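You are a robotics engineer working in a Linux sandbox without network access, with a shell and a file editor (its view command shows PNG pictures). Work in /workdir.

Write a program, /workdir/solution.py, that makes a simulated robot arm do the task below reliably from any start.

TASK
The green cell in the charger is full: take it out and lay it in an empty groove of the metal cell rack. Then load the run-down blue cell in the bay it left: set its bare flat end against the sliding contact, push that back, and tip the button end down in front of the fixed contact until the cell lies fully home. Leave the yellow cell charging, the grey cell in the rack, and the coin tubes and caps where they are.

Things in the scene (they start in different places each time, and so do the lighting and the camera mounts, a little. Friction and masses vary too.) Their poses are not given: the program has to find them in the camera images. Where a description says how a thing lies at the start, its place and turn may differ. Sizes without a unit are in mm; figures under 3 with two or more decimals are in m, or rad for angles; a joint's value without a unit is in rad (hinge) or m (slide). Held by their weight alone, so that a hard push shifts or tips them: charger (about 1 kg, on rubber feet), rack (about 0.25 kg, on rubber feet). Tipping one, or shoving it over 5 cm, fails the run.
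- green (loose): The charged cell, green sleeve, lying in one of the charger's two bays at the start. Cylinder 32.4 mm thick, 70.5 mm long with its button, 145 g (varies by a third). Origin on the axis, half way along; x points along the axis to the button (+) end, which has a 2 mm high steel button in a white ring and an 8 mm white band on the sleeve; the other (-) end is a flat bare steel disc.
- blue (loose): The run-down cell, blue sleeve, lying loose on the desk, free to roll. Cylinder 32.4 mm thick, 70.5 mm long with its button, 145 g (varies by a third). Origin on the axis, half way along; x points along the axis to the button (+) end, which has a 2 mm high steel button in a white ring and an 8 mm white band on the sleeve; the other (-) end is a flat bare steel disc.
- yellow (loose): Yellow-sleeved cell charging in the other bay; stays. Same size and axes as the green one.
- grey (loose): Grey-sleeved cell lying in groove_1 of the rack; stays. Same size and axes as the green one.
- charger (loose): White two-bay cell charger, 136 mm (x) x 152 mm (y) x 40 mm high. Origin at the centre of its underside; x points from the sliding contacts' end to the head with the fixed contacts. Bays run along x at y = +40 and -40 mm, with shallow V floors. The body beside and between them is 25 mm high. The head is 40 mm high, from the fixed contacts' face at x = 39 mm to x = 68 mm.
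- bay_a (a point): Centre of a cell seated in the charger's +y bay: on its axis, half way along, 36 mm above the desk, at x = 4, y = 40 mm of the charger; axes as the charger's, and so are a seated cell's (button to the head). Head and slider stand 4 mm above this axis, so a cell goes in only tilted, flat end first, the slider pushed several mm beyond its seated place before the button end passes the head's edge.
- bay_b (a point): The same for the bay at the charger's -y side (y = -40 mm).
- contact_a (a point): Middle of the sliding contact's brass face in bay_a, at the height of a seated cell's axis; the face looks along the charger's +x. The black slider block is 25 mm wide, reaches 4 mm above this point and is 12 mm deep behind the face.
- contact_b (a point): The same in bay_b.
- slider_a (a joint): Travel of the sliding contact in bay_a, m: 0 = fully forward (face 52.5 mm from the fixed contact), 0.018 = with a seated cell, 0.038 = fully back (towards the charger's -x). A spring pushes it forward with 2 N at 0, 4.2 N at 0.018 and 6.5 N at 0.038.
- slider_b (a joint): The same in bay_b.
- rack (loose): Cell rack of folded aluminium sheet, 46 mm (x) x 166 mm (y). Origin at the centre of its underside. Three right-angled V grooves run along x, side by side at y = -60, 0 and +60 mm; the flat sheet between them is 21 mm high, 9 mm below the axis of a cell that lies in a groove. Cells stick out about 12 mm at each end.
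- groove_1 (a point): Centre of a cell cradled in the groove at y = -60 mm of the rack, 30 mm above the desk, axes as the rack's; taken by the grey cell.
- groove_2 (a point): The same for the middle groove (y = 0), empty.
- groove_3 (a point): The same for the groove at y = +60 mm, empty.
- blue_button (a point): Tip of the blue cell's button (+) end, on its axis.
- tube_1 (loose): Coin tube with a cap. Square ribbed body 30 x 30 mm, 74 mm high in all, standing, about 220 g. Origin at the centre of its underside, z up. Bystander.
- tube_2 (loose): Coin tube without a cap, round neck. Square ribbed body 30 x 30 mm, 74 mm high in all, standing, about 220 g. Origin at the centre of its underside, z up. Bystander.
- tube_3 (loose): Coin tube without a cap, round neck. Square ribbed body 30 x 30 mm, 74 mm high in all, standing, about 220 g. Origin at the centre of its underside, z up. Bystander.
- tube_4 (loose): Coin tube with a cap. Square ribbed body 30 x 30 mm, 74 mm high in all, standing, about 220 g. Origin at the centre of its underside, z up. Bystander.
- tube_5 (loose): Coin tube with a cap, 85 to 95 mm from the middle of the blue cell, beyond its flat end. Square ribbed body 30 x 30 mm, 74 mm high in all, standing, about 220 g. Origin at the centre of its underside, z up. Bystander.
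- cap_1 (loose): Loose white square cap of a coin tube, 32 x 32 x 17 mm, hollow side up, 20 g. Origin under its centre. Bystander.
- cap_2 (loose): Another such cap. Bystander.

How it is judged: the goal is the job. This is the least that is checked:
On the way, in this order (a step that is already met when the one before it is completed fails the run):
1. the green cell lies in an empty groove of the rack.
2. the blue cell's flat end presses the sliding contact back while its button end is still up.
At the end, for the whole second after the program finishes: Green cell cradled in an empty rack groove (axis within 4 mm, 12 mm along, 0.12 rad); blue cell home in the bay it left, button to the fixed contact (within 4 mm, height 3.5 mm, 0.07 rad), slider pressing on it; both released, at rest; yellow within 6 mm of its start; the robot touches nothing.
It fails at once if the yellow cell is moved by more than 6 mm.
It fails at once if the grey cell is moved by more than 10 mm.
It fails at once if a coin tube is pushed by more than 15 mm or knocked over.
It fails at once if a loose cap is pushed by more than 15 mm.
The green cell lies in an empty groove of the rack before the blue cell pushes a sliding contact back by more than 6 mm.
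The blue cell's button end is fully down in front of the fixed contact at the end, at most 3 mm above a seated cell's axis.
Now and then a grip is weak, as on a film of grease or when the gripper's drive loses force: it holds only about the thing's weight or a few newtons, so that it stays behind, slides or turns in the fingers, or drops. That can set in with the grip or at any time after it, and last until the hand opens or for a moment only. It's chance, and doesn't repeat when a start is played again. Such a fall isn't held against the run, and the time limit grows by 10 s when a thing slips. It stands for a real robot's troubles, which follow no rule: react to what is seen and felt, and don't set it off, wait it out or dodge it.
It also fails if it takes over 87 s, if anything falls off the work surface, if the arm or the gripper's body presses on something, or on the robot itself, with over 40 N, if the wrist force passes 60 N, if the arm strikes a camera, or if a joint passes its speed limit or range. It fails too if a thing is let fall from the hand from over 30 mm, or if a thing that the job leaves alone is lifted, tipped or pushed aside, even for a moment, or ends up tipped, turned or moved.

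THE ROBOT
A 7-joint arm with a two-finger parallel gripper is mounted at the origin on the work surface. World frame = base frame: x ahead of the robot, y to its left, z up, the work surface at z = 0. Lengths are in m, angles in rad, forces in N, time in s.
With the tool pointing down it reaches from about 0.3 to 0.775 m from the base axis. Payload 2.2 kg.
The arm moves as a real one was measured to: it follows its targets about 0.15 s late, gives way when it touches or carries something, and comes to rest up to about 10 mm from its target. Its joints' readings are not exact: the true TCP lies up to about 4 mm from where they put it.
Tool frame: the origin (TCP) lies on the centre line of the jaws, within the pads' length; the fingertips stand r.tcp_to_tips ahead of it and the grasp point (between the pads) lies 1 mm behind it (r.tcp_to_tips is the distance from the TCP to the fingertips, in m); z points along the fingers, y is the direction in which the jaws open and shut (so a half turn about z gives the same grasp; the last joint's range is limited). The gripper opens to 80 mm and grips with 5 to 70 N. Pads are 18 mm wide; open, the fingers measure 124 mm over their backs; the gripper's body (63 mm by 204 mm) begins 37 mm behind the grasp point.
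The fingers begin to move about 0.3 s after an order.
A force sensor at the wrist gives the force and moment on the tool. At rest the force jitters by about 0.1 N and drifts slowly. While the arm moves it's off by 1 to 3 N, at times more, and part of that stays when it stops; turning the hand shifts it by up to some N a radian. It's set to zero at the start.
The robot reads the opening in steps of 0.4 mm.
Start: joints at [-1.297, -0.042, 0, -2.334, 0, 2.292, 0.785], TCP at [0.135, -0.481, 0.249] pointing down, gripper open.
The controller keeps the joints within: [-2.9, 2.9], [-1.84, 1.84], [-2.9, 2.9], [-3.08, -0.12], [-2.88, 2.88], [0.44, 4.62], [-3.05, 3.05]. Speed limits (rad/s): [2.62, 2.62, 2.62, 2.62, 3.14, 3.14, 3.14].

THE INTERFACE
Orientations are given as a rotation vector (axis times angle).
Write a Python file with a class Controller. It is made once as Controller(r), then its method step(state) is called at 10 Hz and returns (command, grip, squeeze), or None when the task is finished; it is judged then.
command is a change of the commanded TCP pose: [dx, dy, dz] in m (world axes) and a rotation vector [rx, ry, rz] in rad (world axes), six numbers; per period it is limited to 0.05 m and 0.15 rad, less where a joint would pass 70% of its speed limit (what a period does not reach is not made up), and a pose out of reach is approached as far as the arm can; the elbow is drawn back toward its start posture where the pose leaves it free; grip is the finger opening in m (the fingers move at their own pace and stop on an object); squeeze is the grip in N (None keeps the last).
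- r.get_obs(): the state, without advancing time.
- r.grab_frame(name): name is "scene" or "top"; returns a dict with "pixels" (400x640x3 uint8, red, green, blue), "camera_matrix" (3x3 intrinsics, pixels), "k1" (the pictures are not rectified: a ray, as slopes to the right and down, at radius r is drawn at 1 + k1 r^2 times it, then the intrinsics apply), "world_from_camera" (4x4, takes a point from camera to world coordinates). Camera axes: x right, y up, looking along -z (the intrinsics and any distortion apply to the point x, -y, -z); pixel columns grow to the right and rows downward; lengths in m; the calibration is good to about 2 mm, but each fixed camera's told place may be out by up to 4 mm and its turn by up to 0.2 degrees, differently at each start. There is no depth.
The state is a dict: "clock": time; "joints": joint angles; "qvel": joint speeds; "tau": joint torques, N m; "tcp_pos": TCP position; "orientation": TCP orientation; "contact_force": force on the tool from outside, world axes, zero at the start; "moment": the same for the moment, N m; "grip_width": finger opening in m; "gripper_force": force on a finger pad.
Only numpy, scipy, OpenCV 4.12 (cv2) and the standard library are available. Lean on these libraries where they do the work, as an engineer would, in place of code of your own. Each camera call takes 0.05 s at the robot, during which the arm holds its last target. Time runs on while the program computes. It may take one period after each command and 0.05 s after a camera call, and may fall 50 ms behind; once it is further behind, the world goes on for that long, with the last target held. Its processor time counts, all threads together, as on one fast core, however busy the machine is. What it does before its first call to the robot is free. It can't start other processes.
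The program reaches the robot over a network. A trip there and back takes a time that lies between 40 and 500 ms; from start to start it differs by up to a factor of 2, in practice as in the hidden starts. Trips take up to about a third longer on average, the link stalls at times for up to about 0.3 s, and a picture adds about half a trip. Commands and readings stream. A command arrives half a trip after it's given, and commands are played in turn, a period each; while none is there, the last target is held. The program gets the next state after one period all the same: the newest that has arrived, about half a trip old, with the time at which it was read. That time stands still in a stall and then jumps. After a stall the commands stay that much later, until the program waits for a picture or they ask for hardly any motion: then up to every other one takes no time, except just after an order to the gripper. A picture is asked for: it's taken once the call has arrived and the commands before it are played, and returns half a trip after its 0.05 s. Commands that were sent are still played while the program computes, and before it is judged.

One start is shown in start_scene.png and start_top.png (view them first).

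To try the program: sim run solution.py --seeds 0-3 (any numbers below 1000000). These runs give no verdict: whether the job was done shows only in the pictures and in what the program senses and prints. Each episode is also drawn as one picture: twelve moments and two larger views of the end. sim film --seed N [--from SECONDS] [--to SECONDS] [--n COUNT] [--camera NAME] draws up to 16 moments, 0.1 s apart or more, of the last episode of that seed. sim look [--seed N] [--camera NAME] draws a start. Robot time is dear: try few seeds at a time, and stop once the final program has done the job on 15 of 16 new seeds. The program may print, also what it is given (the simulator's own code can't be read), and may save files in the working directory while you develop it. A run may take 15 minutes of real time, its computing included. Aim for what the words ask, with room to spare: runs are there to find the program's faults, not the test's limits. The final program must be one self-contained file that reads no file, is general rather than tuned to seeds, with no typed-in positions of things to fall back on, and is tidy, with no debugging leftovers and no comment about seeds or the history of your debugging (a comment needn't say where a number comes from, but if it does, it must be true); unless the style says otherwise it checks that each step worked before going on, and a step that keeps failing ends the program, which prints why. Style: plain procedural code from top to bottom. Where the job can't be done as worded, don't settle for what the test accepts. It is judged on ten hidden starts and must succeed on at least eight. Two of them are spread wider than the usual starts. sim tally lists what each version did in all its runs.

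View /workdir/start_scene.png

View /workdir/start_top.png

```bash
cd /workdir; ls -la; sim --help; sim run --help; sim look --help; sim film --help; nproc; python3 -V
```

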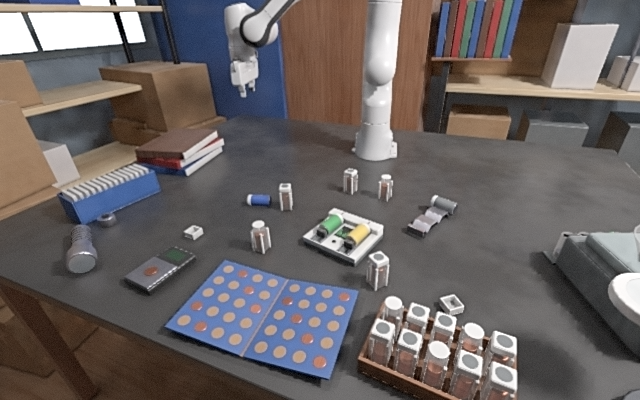

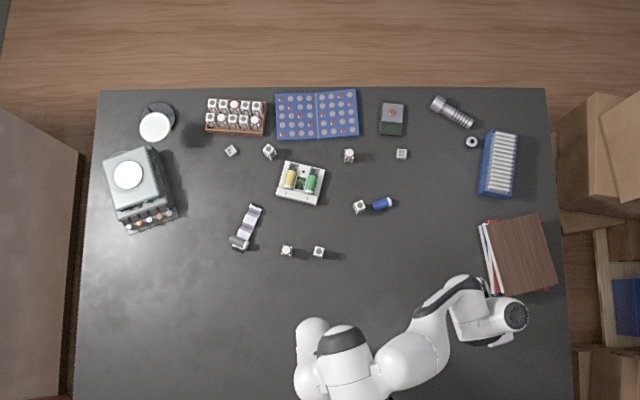

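```text
total 724
drwxr-xr-x  3 agent agent   4096 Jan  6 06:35 .
drwxr-xr-x 23 root  root    4096 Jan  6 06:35 ..
drwxr-xr-x  2 agent agent   4096 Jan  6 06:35 pics
-rw-r--r--  1 agent agent 388702 Jan  1  1970 start_scene.png
-rw-r--r--  1 agent agent 336097 Jan  1  1970 start_top.png
usage: sim [-h] {run,look,film,tally} ...

positional arguments:
  {run,look,film,tally}

options:
  -h, --help            show this help message and exit
usage: sim run [-h] [--seeds SEEDS] [--film] program

positional arguments:
  program

options:
  -h, --help     show this help message and exit
  --seeds SEEDS
  --film
usage: sim look [-h] [--seed SEED] [--camera CAMERA]

options:
  -h, --help       show this help message and exit
  --seed SEED
  --camera CAMERA
usage: sim film [-h] [--seed SEED] [--from START] [--to STOP] [--n N]
                [--camera CAMERA]

options:
  -h, --help       show this help message and exit
  --seed SEED
  --from START
  --to STOP
  --n N
  --camera CAMERA
4
Python 3.13.15
```

```bash
cd /workdir; mkdir -p data dev; cat > dev/grab.py <<'E'
import numpy as np, pickle, time, os
class Controller:
    def __init__(s, r):
        s.r=r
        print([a for a in dir(r) if not a.startswith('_')], r.tcp_to_tips)
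        o=r.get_obs(); print(o)
        fr=[]
        for i in range(2):
            fr.append({n:r.grab_frame(n) for n in('scene','top')})
            print(r.get_obs()['clock'])
        for n in fr[0]:
            print(n,{k:v for k,v in fr[0][n].items() if k!='pixels'})
        k=len(os.listdir('/workdir/data'))
        pickle.dump((o,fr),open('/workdir/data/g_%d_%d.pkl'%(time.time()*1000,os.getpid()),'wb'))
    def step(s,st):
        return None
E
sim run dev/grab.py --seeds 0-1; ls data pics; sim look --seed 2; python3 -c "import scipy,cv2,numpy;print(scipy.__version__,numpy.__version__)"; pip list 2>/dev/null
```

```text
seed 0: ran (2.33 s)
  peaks (forces smoothed over 0.04 s; joint_speed as a share of its limit): {'wrist_N': 0.09, 'joint_speed': 0.0}
  printed:
    ['Unreachable', 'get_obs', 'grab_frame', 'tcp_to_tips'] 0.008
    {'clock': 0.0, 'joints': array([-1.29710906e+00, -4.26538339e-02,  1.17252071e-04, -2.33735755e+00,
           -4.79651712e-08,  2.29222114e+00,  7.85416877e-01]), 'qvel': array([-3.31283660e-03, -2.03015544e-03, -2.89334244e-03, -9.65392766e-05,
            1.69932454e-03,  5.36312175e-03,  3.41949551e-04]), 'tau': array([-3.66956547e-03, -2.69936375e+01, -3.91360868e-02,  2.13627235e+01,
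            4.73091789e-01,  2.46446274e+00,  4.05567937e-02]), 'tcp_pos': array([ 0.13486473, -0.48018941,  0.24829377]), 'orientation': array([-2.50261586,  1.89660613,  0.00311129]), 'contact_force': array([0., 0., 0.]), 'moment': array([-0.00160423, -0.00103768, -0.00241302]), 'gripper_force': 0.0, 'grip_width': 0.080514}
    0.45
    0.9667
    scene {'camera_matrix': array([[319.63200819,   0.        , 324.27899712],
           [  0.        , 319.63200819, 202.20371053],
           [  0.        ,   0.        ,   1.        ]]), 'k1': 0.004875421347526868, 'world_from_camera': array([[-0.39651025, -0.47972443,  0.78271585,  1.21827767],
           [ 0.91800689, -0.21328304,  0.33432574,  0.30611326],
           [ 0.00655579,  0.85110212,  0.52495924,  0.52540207],
           [ 0.        ,  0.        ,  0.        ,  1.        ]])}
    top {'camera_matrix': array([[450.91761319,   0.        , 325.36253614],
           [  0.        , 450.91761319, 203.73111716],
           [  0.        ,   0.        ,   1.        ]]), 'k1': -0.07794910079606093, 'world_from_camera': array([[-5.86905625e-03,  9.81762567e-01, -1.90020568e-01,
             2.06118849e-01],
           [-9.99982523e-01, -5.62660618e-03,  1.81539477e-03,
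            -1.15108897e-02],
           [ 7.13115723e-04,  1.90027902e-01,  9.81778431e-01,
             1.64467098e+00],
           [ 0.00000000e+00,  0.00000000e+00,  0.00000000e+00,
             1.00000000e+00]])}
seed 1: ran (2.39 s)
  peaks (forces smoothed over 0.04 s; joint_speed as a share of its limit): {'wrist_N': 0.09, 'joint_speed': 0.0}
  printed:
    ['Unreachable', 'get_obs', 'grab_frame', 'tcp_to_tips'] 0.008
    {'clock': 0.0, 'joints': array([-1.29709820e+00, -4.26438836e-02,  1.02110559e-04, -2.33736836e+00,
            3.01909722e-06,  2.29224986e+00,  7.85395417e-01]), 'qvel': array([-0.00284035, -0.00083021,  0.00327117,  0.00269867,  0.00210491,
            0.00291054,  0.00126764]), 'tau': array([-3.13606848e-03, -2.69896677e+01, -3.72276956e-02,  2.13674490e+01,
            4.76627969e-01,  2.46598739e+00,  4.04946385e-02]), 'tcp_pos': array([ 0.13486326, -0.48019072,  0.24828667]), 'orientation': array([-2.50263219,  1.89658864,  0.00309851]), 'contact_force': array([0., 0., 0.]), 'moment': array([ 0.00238119, -0.00544806,  0.00161186]), 'gripper_force': 0.0, 'grip_width': 0.080514}
    0.4833
    1.025
    scene {'camera_matrix': array([[319.63200819,   0.        , 324.27899712],
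           [  0.        , 319.63200819, 202.20371053],
           [  0.        ,   0.        ,   1.        ]]), 'k1': 0.004875421347526868, 'world_from_camera': array([[-0.36061066, -0.46711123,  0.80732091,  1.22020586],
           [ 0.93268777, -0.18737778,  0.30819328,  0.2841153 ],
           [ 0.00731345,  0.86411612,  0.50323936,  0.48894293],
           [ 0.        ,  0.        ,  0.        ,  1.        ]])}
    top {'camera_matrix': array([[450.91761319,   0.        , 325.36253614],
           [  0.        , 450.91761319, 203.73111716],
           [  0.        ,   0.        ,   1.        ]]), 'k1': -0.07794910079606093, 'world_from_camera': array([[-1.98766026e-02,  9.80542837e-01, -1.95296354e-01,
             1.91086379e-01],
           [-9.99791408e-01, -2.04111523e-02, -7.24809487e-04,
            -1.69331009e-03],
           [-4.69693037e-03,  1.95241210e-01,  9.80744008e-01,
             1.66731837e+00],
           [ 0.00000000e+00,  0.00000000e+00,  0.00000000e+00,
             1.00000000e+00]])}
2 run
data:
g_1799217356429_864.pkl
g_1799217356749_863.pkl

pics:
picture: /workdir/pics/look_1.png
1.16.1 2.3.5
```

```bash
cd /workdir; rm data/*; cat > dev/grab.py <<'E'
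import numpy as np, pickle, time, os
class Controller:
    def __init__(s, r):
        o=r.get_obs()
        fr=[{n:r.grab_frame(n) for n in('scene','top')} for i in range(2)]
        tag='%08x'%int(abs(fr[0]['top']['world_from_camera'][0,3])*1e9)
        print(tag)
        pickle.dump((o,fr),open('/workdir/data/g_%s.pkl'%tag,'wb'))
    def step(s,st):
        return None
E
sim run dev/grab.py --seeds 0-15 > dev/grab.log; python3 - <<'E'
import re,os
t=open('/workdir/dev/grab.log').read()
for s,tag in re.findall(r'seed (\d+):.*?printed:\s+(\w+)',t,re.S):
    os.rename(f'/workdir/data/g_{tag}.pkl',f'/workdir/data/s{s}.pkl')
import pickle,cv2,numpy as np
T=[];S=[]
for s in range(16):
    o,fr=pickle.load(open(f'/workdir/data/s{s}.pkl','rb'))
    T.append(cv2.resize(fr[0]['top']['pixels'][100:300,180:460,::-1],None,fx=1.75,fy=1.75,interpolation=cv2.INTER_CUBIC))
    S.append(cv2.resize(fr[0]['scene']['pixels'][130:330,200:480,::-1],None,fx=1.75,fy=1.75,interpolation=cv2.INTER_CUBIC))
for n,L in(('T',T),('S',S)):
    cv2.imwrite(f'/workdir/pics/{n}.png',np.vstack([np.hstack(L[i*4:i*4+4]) for i in range(4)]))
E
ls data
```

View /workdir/pics/T.png

View /workdir/pics/S.png

```text
s0.pkl
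s1.pkl
s10.pkl
s11.pkl
s12.pkl
s13.pkl
s14.pkl
s15.pkl
s2.pkl
s3.pkl
s4.pkl
s5.pkl
s6.pkl
s7.pkl
s8.pkl
s9.pkl
```

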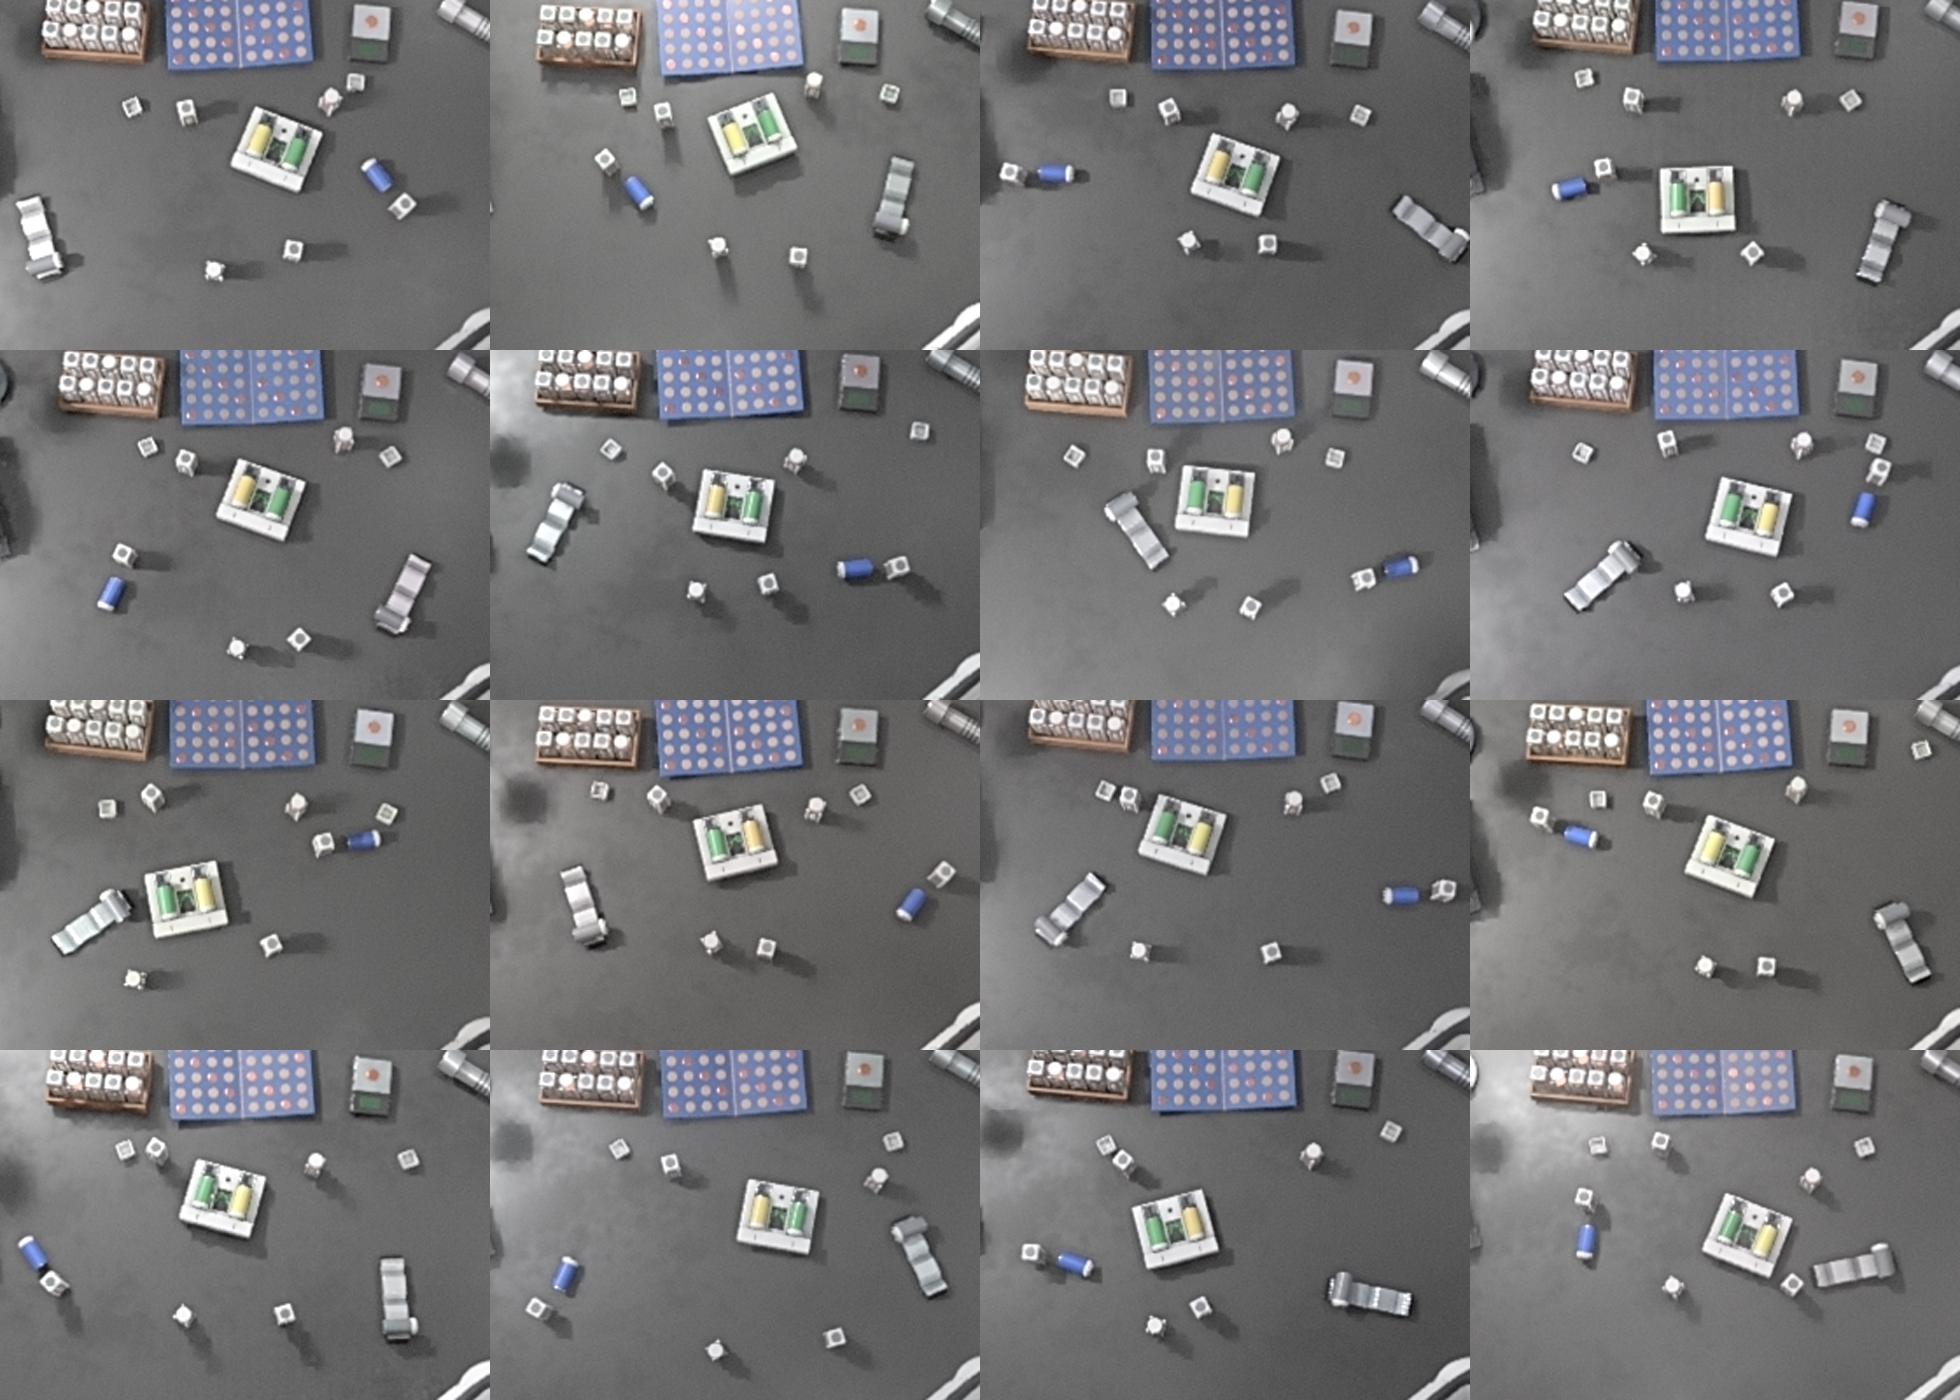

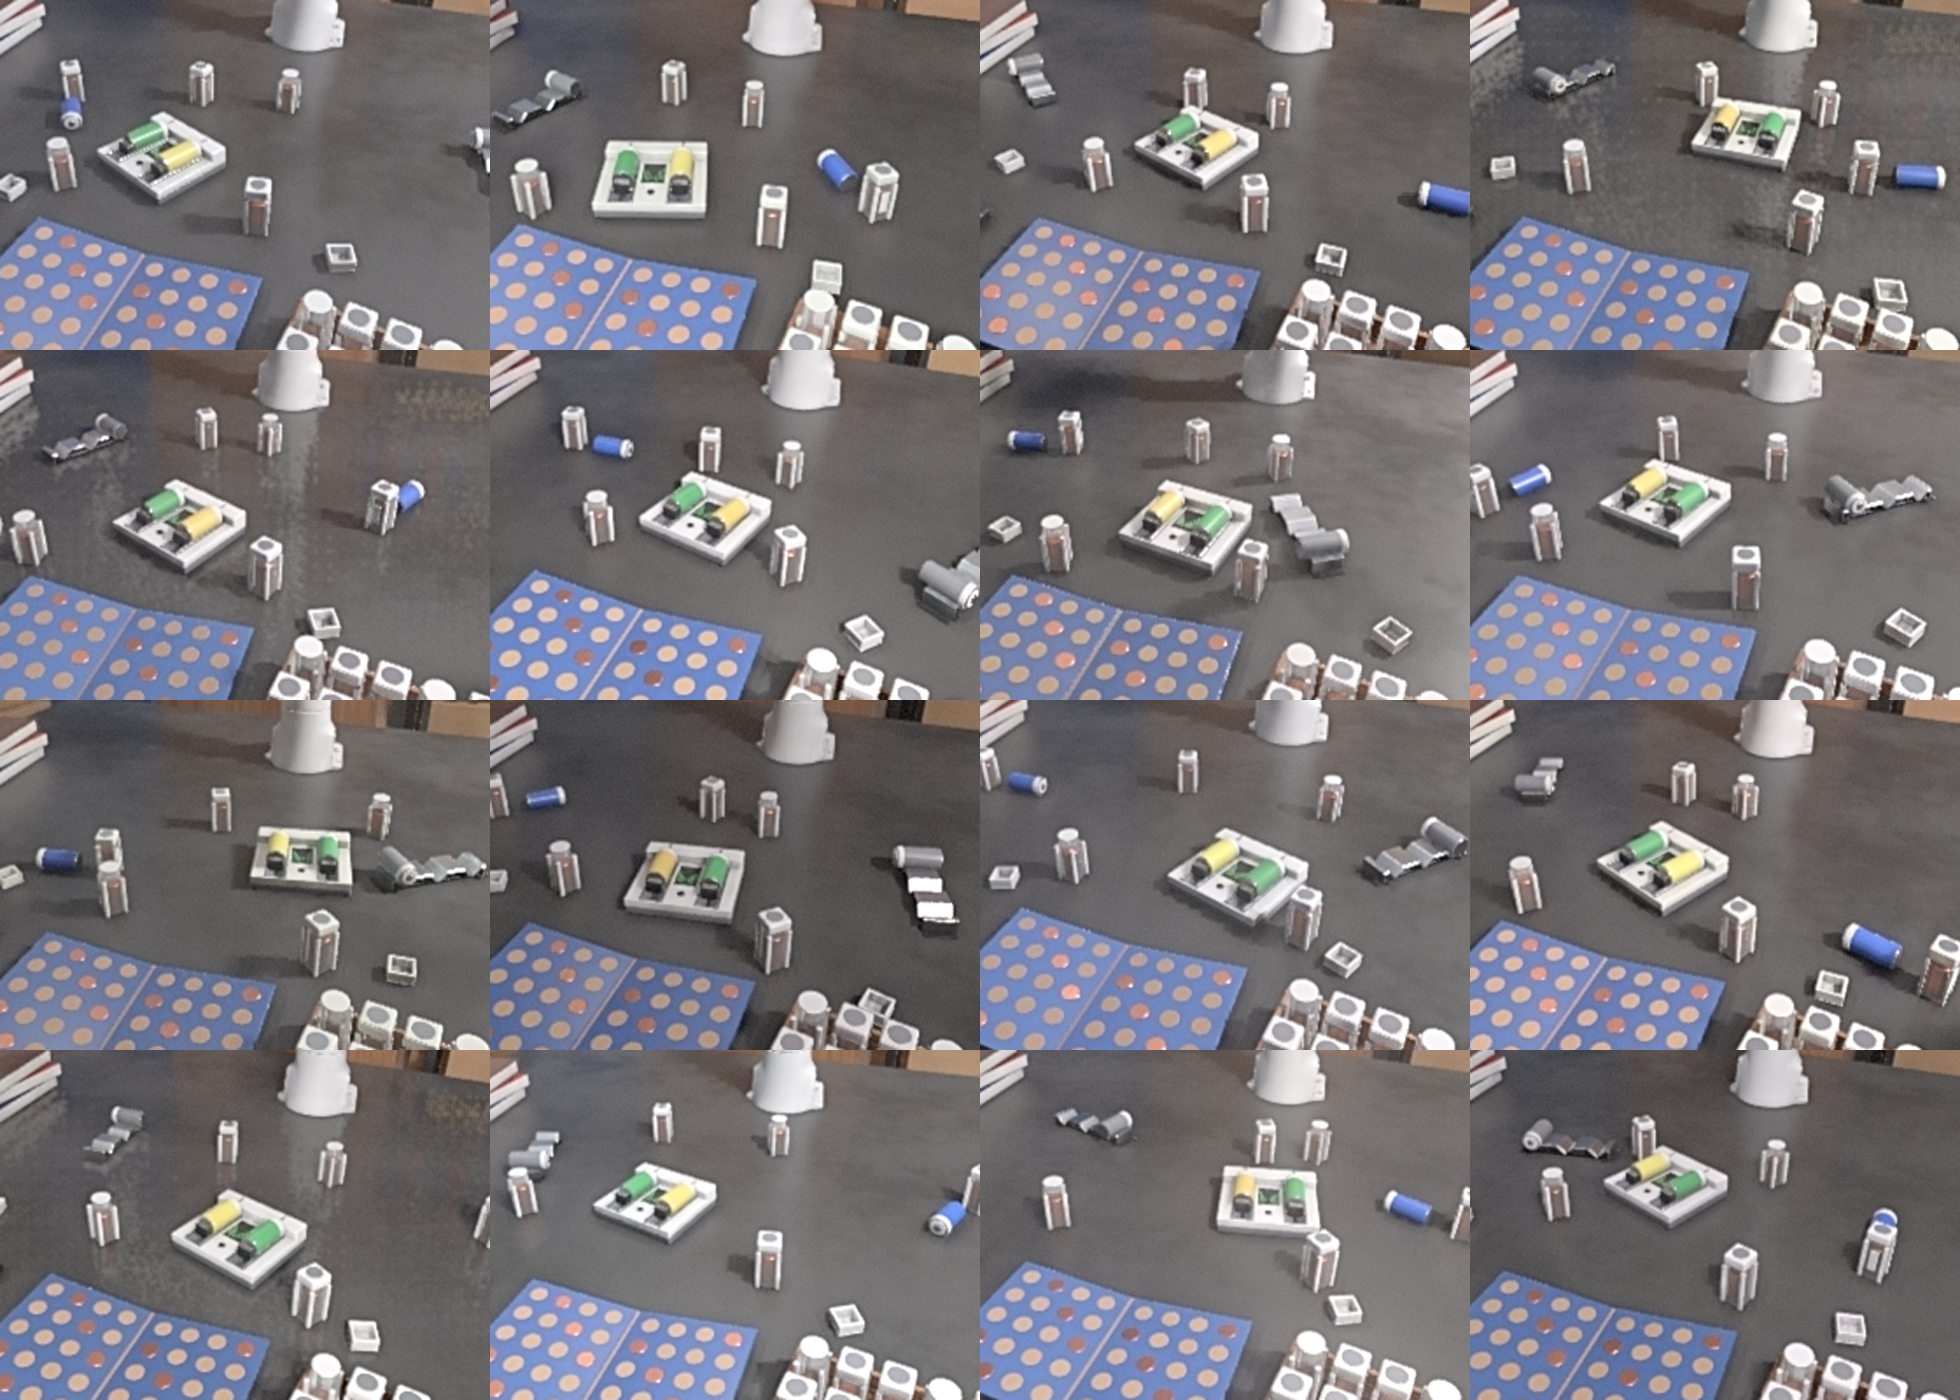

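```bash
cd /workdir; cat > dev/zoom.py <<'E'
import pickle,cv2,numpy as np
def ld(s): return pickle.load(open(f'/workdir/data/s{s}.pkl','rb'))[1]
def crop(s,n,cx,cy,h=32,k=8):
    fr=ld(s); im=((fr[0][n]['pixels'].astype(float)+fr[1][n]['pixels'])/2).astype(np.uint8)
    return cv2.resize(im[cy-h:cy+h,cx-h:cx+h,::-1],None,fx=k,fy=k,interpolation=cv2.INTER_CUBIC)
def T(s,x,y): return crop(s,'top',int(180+(x%490)/1.75),int(100+(y%350)/1.75))
def S(s,x,y): return crop(s,'scene',int(200+(x%490)/1.75),int(130+(y%350)/1.75),h=43,k=6)[:512,:512]
a=[T(3,1697,200),T(1,753,135),S(1,650,180),S(6,1185,525)]
b=[T(1,893,197),T(14,1370,1295),T(6,1135,530),T(0,40,238)]
c=[S(6,1310,535),S(7,1880,495),S(9,925,885),T(5,870,568)]
cv2.imwrite('/workdir/pics/Z.png',np.vstack([np.hstack(x) for x in(a,b,c)]))
fr=ld(0); print(np.std(fr[0]['top']['pixels'].astype(float)-fr[1]['top']['pixels'])/1.41)
E
python3 dev/zoom.py
```

View /workdir/pics/Z.png

```text
1.9069555626346248
```

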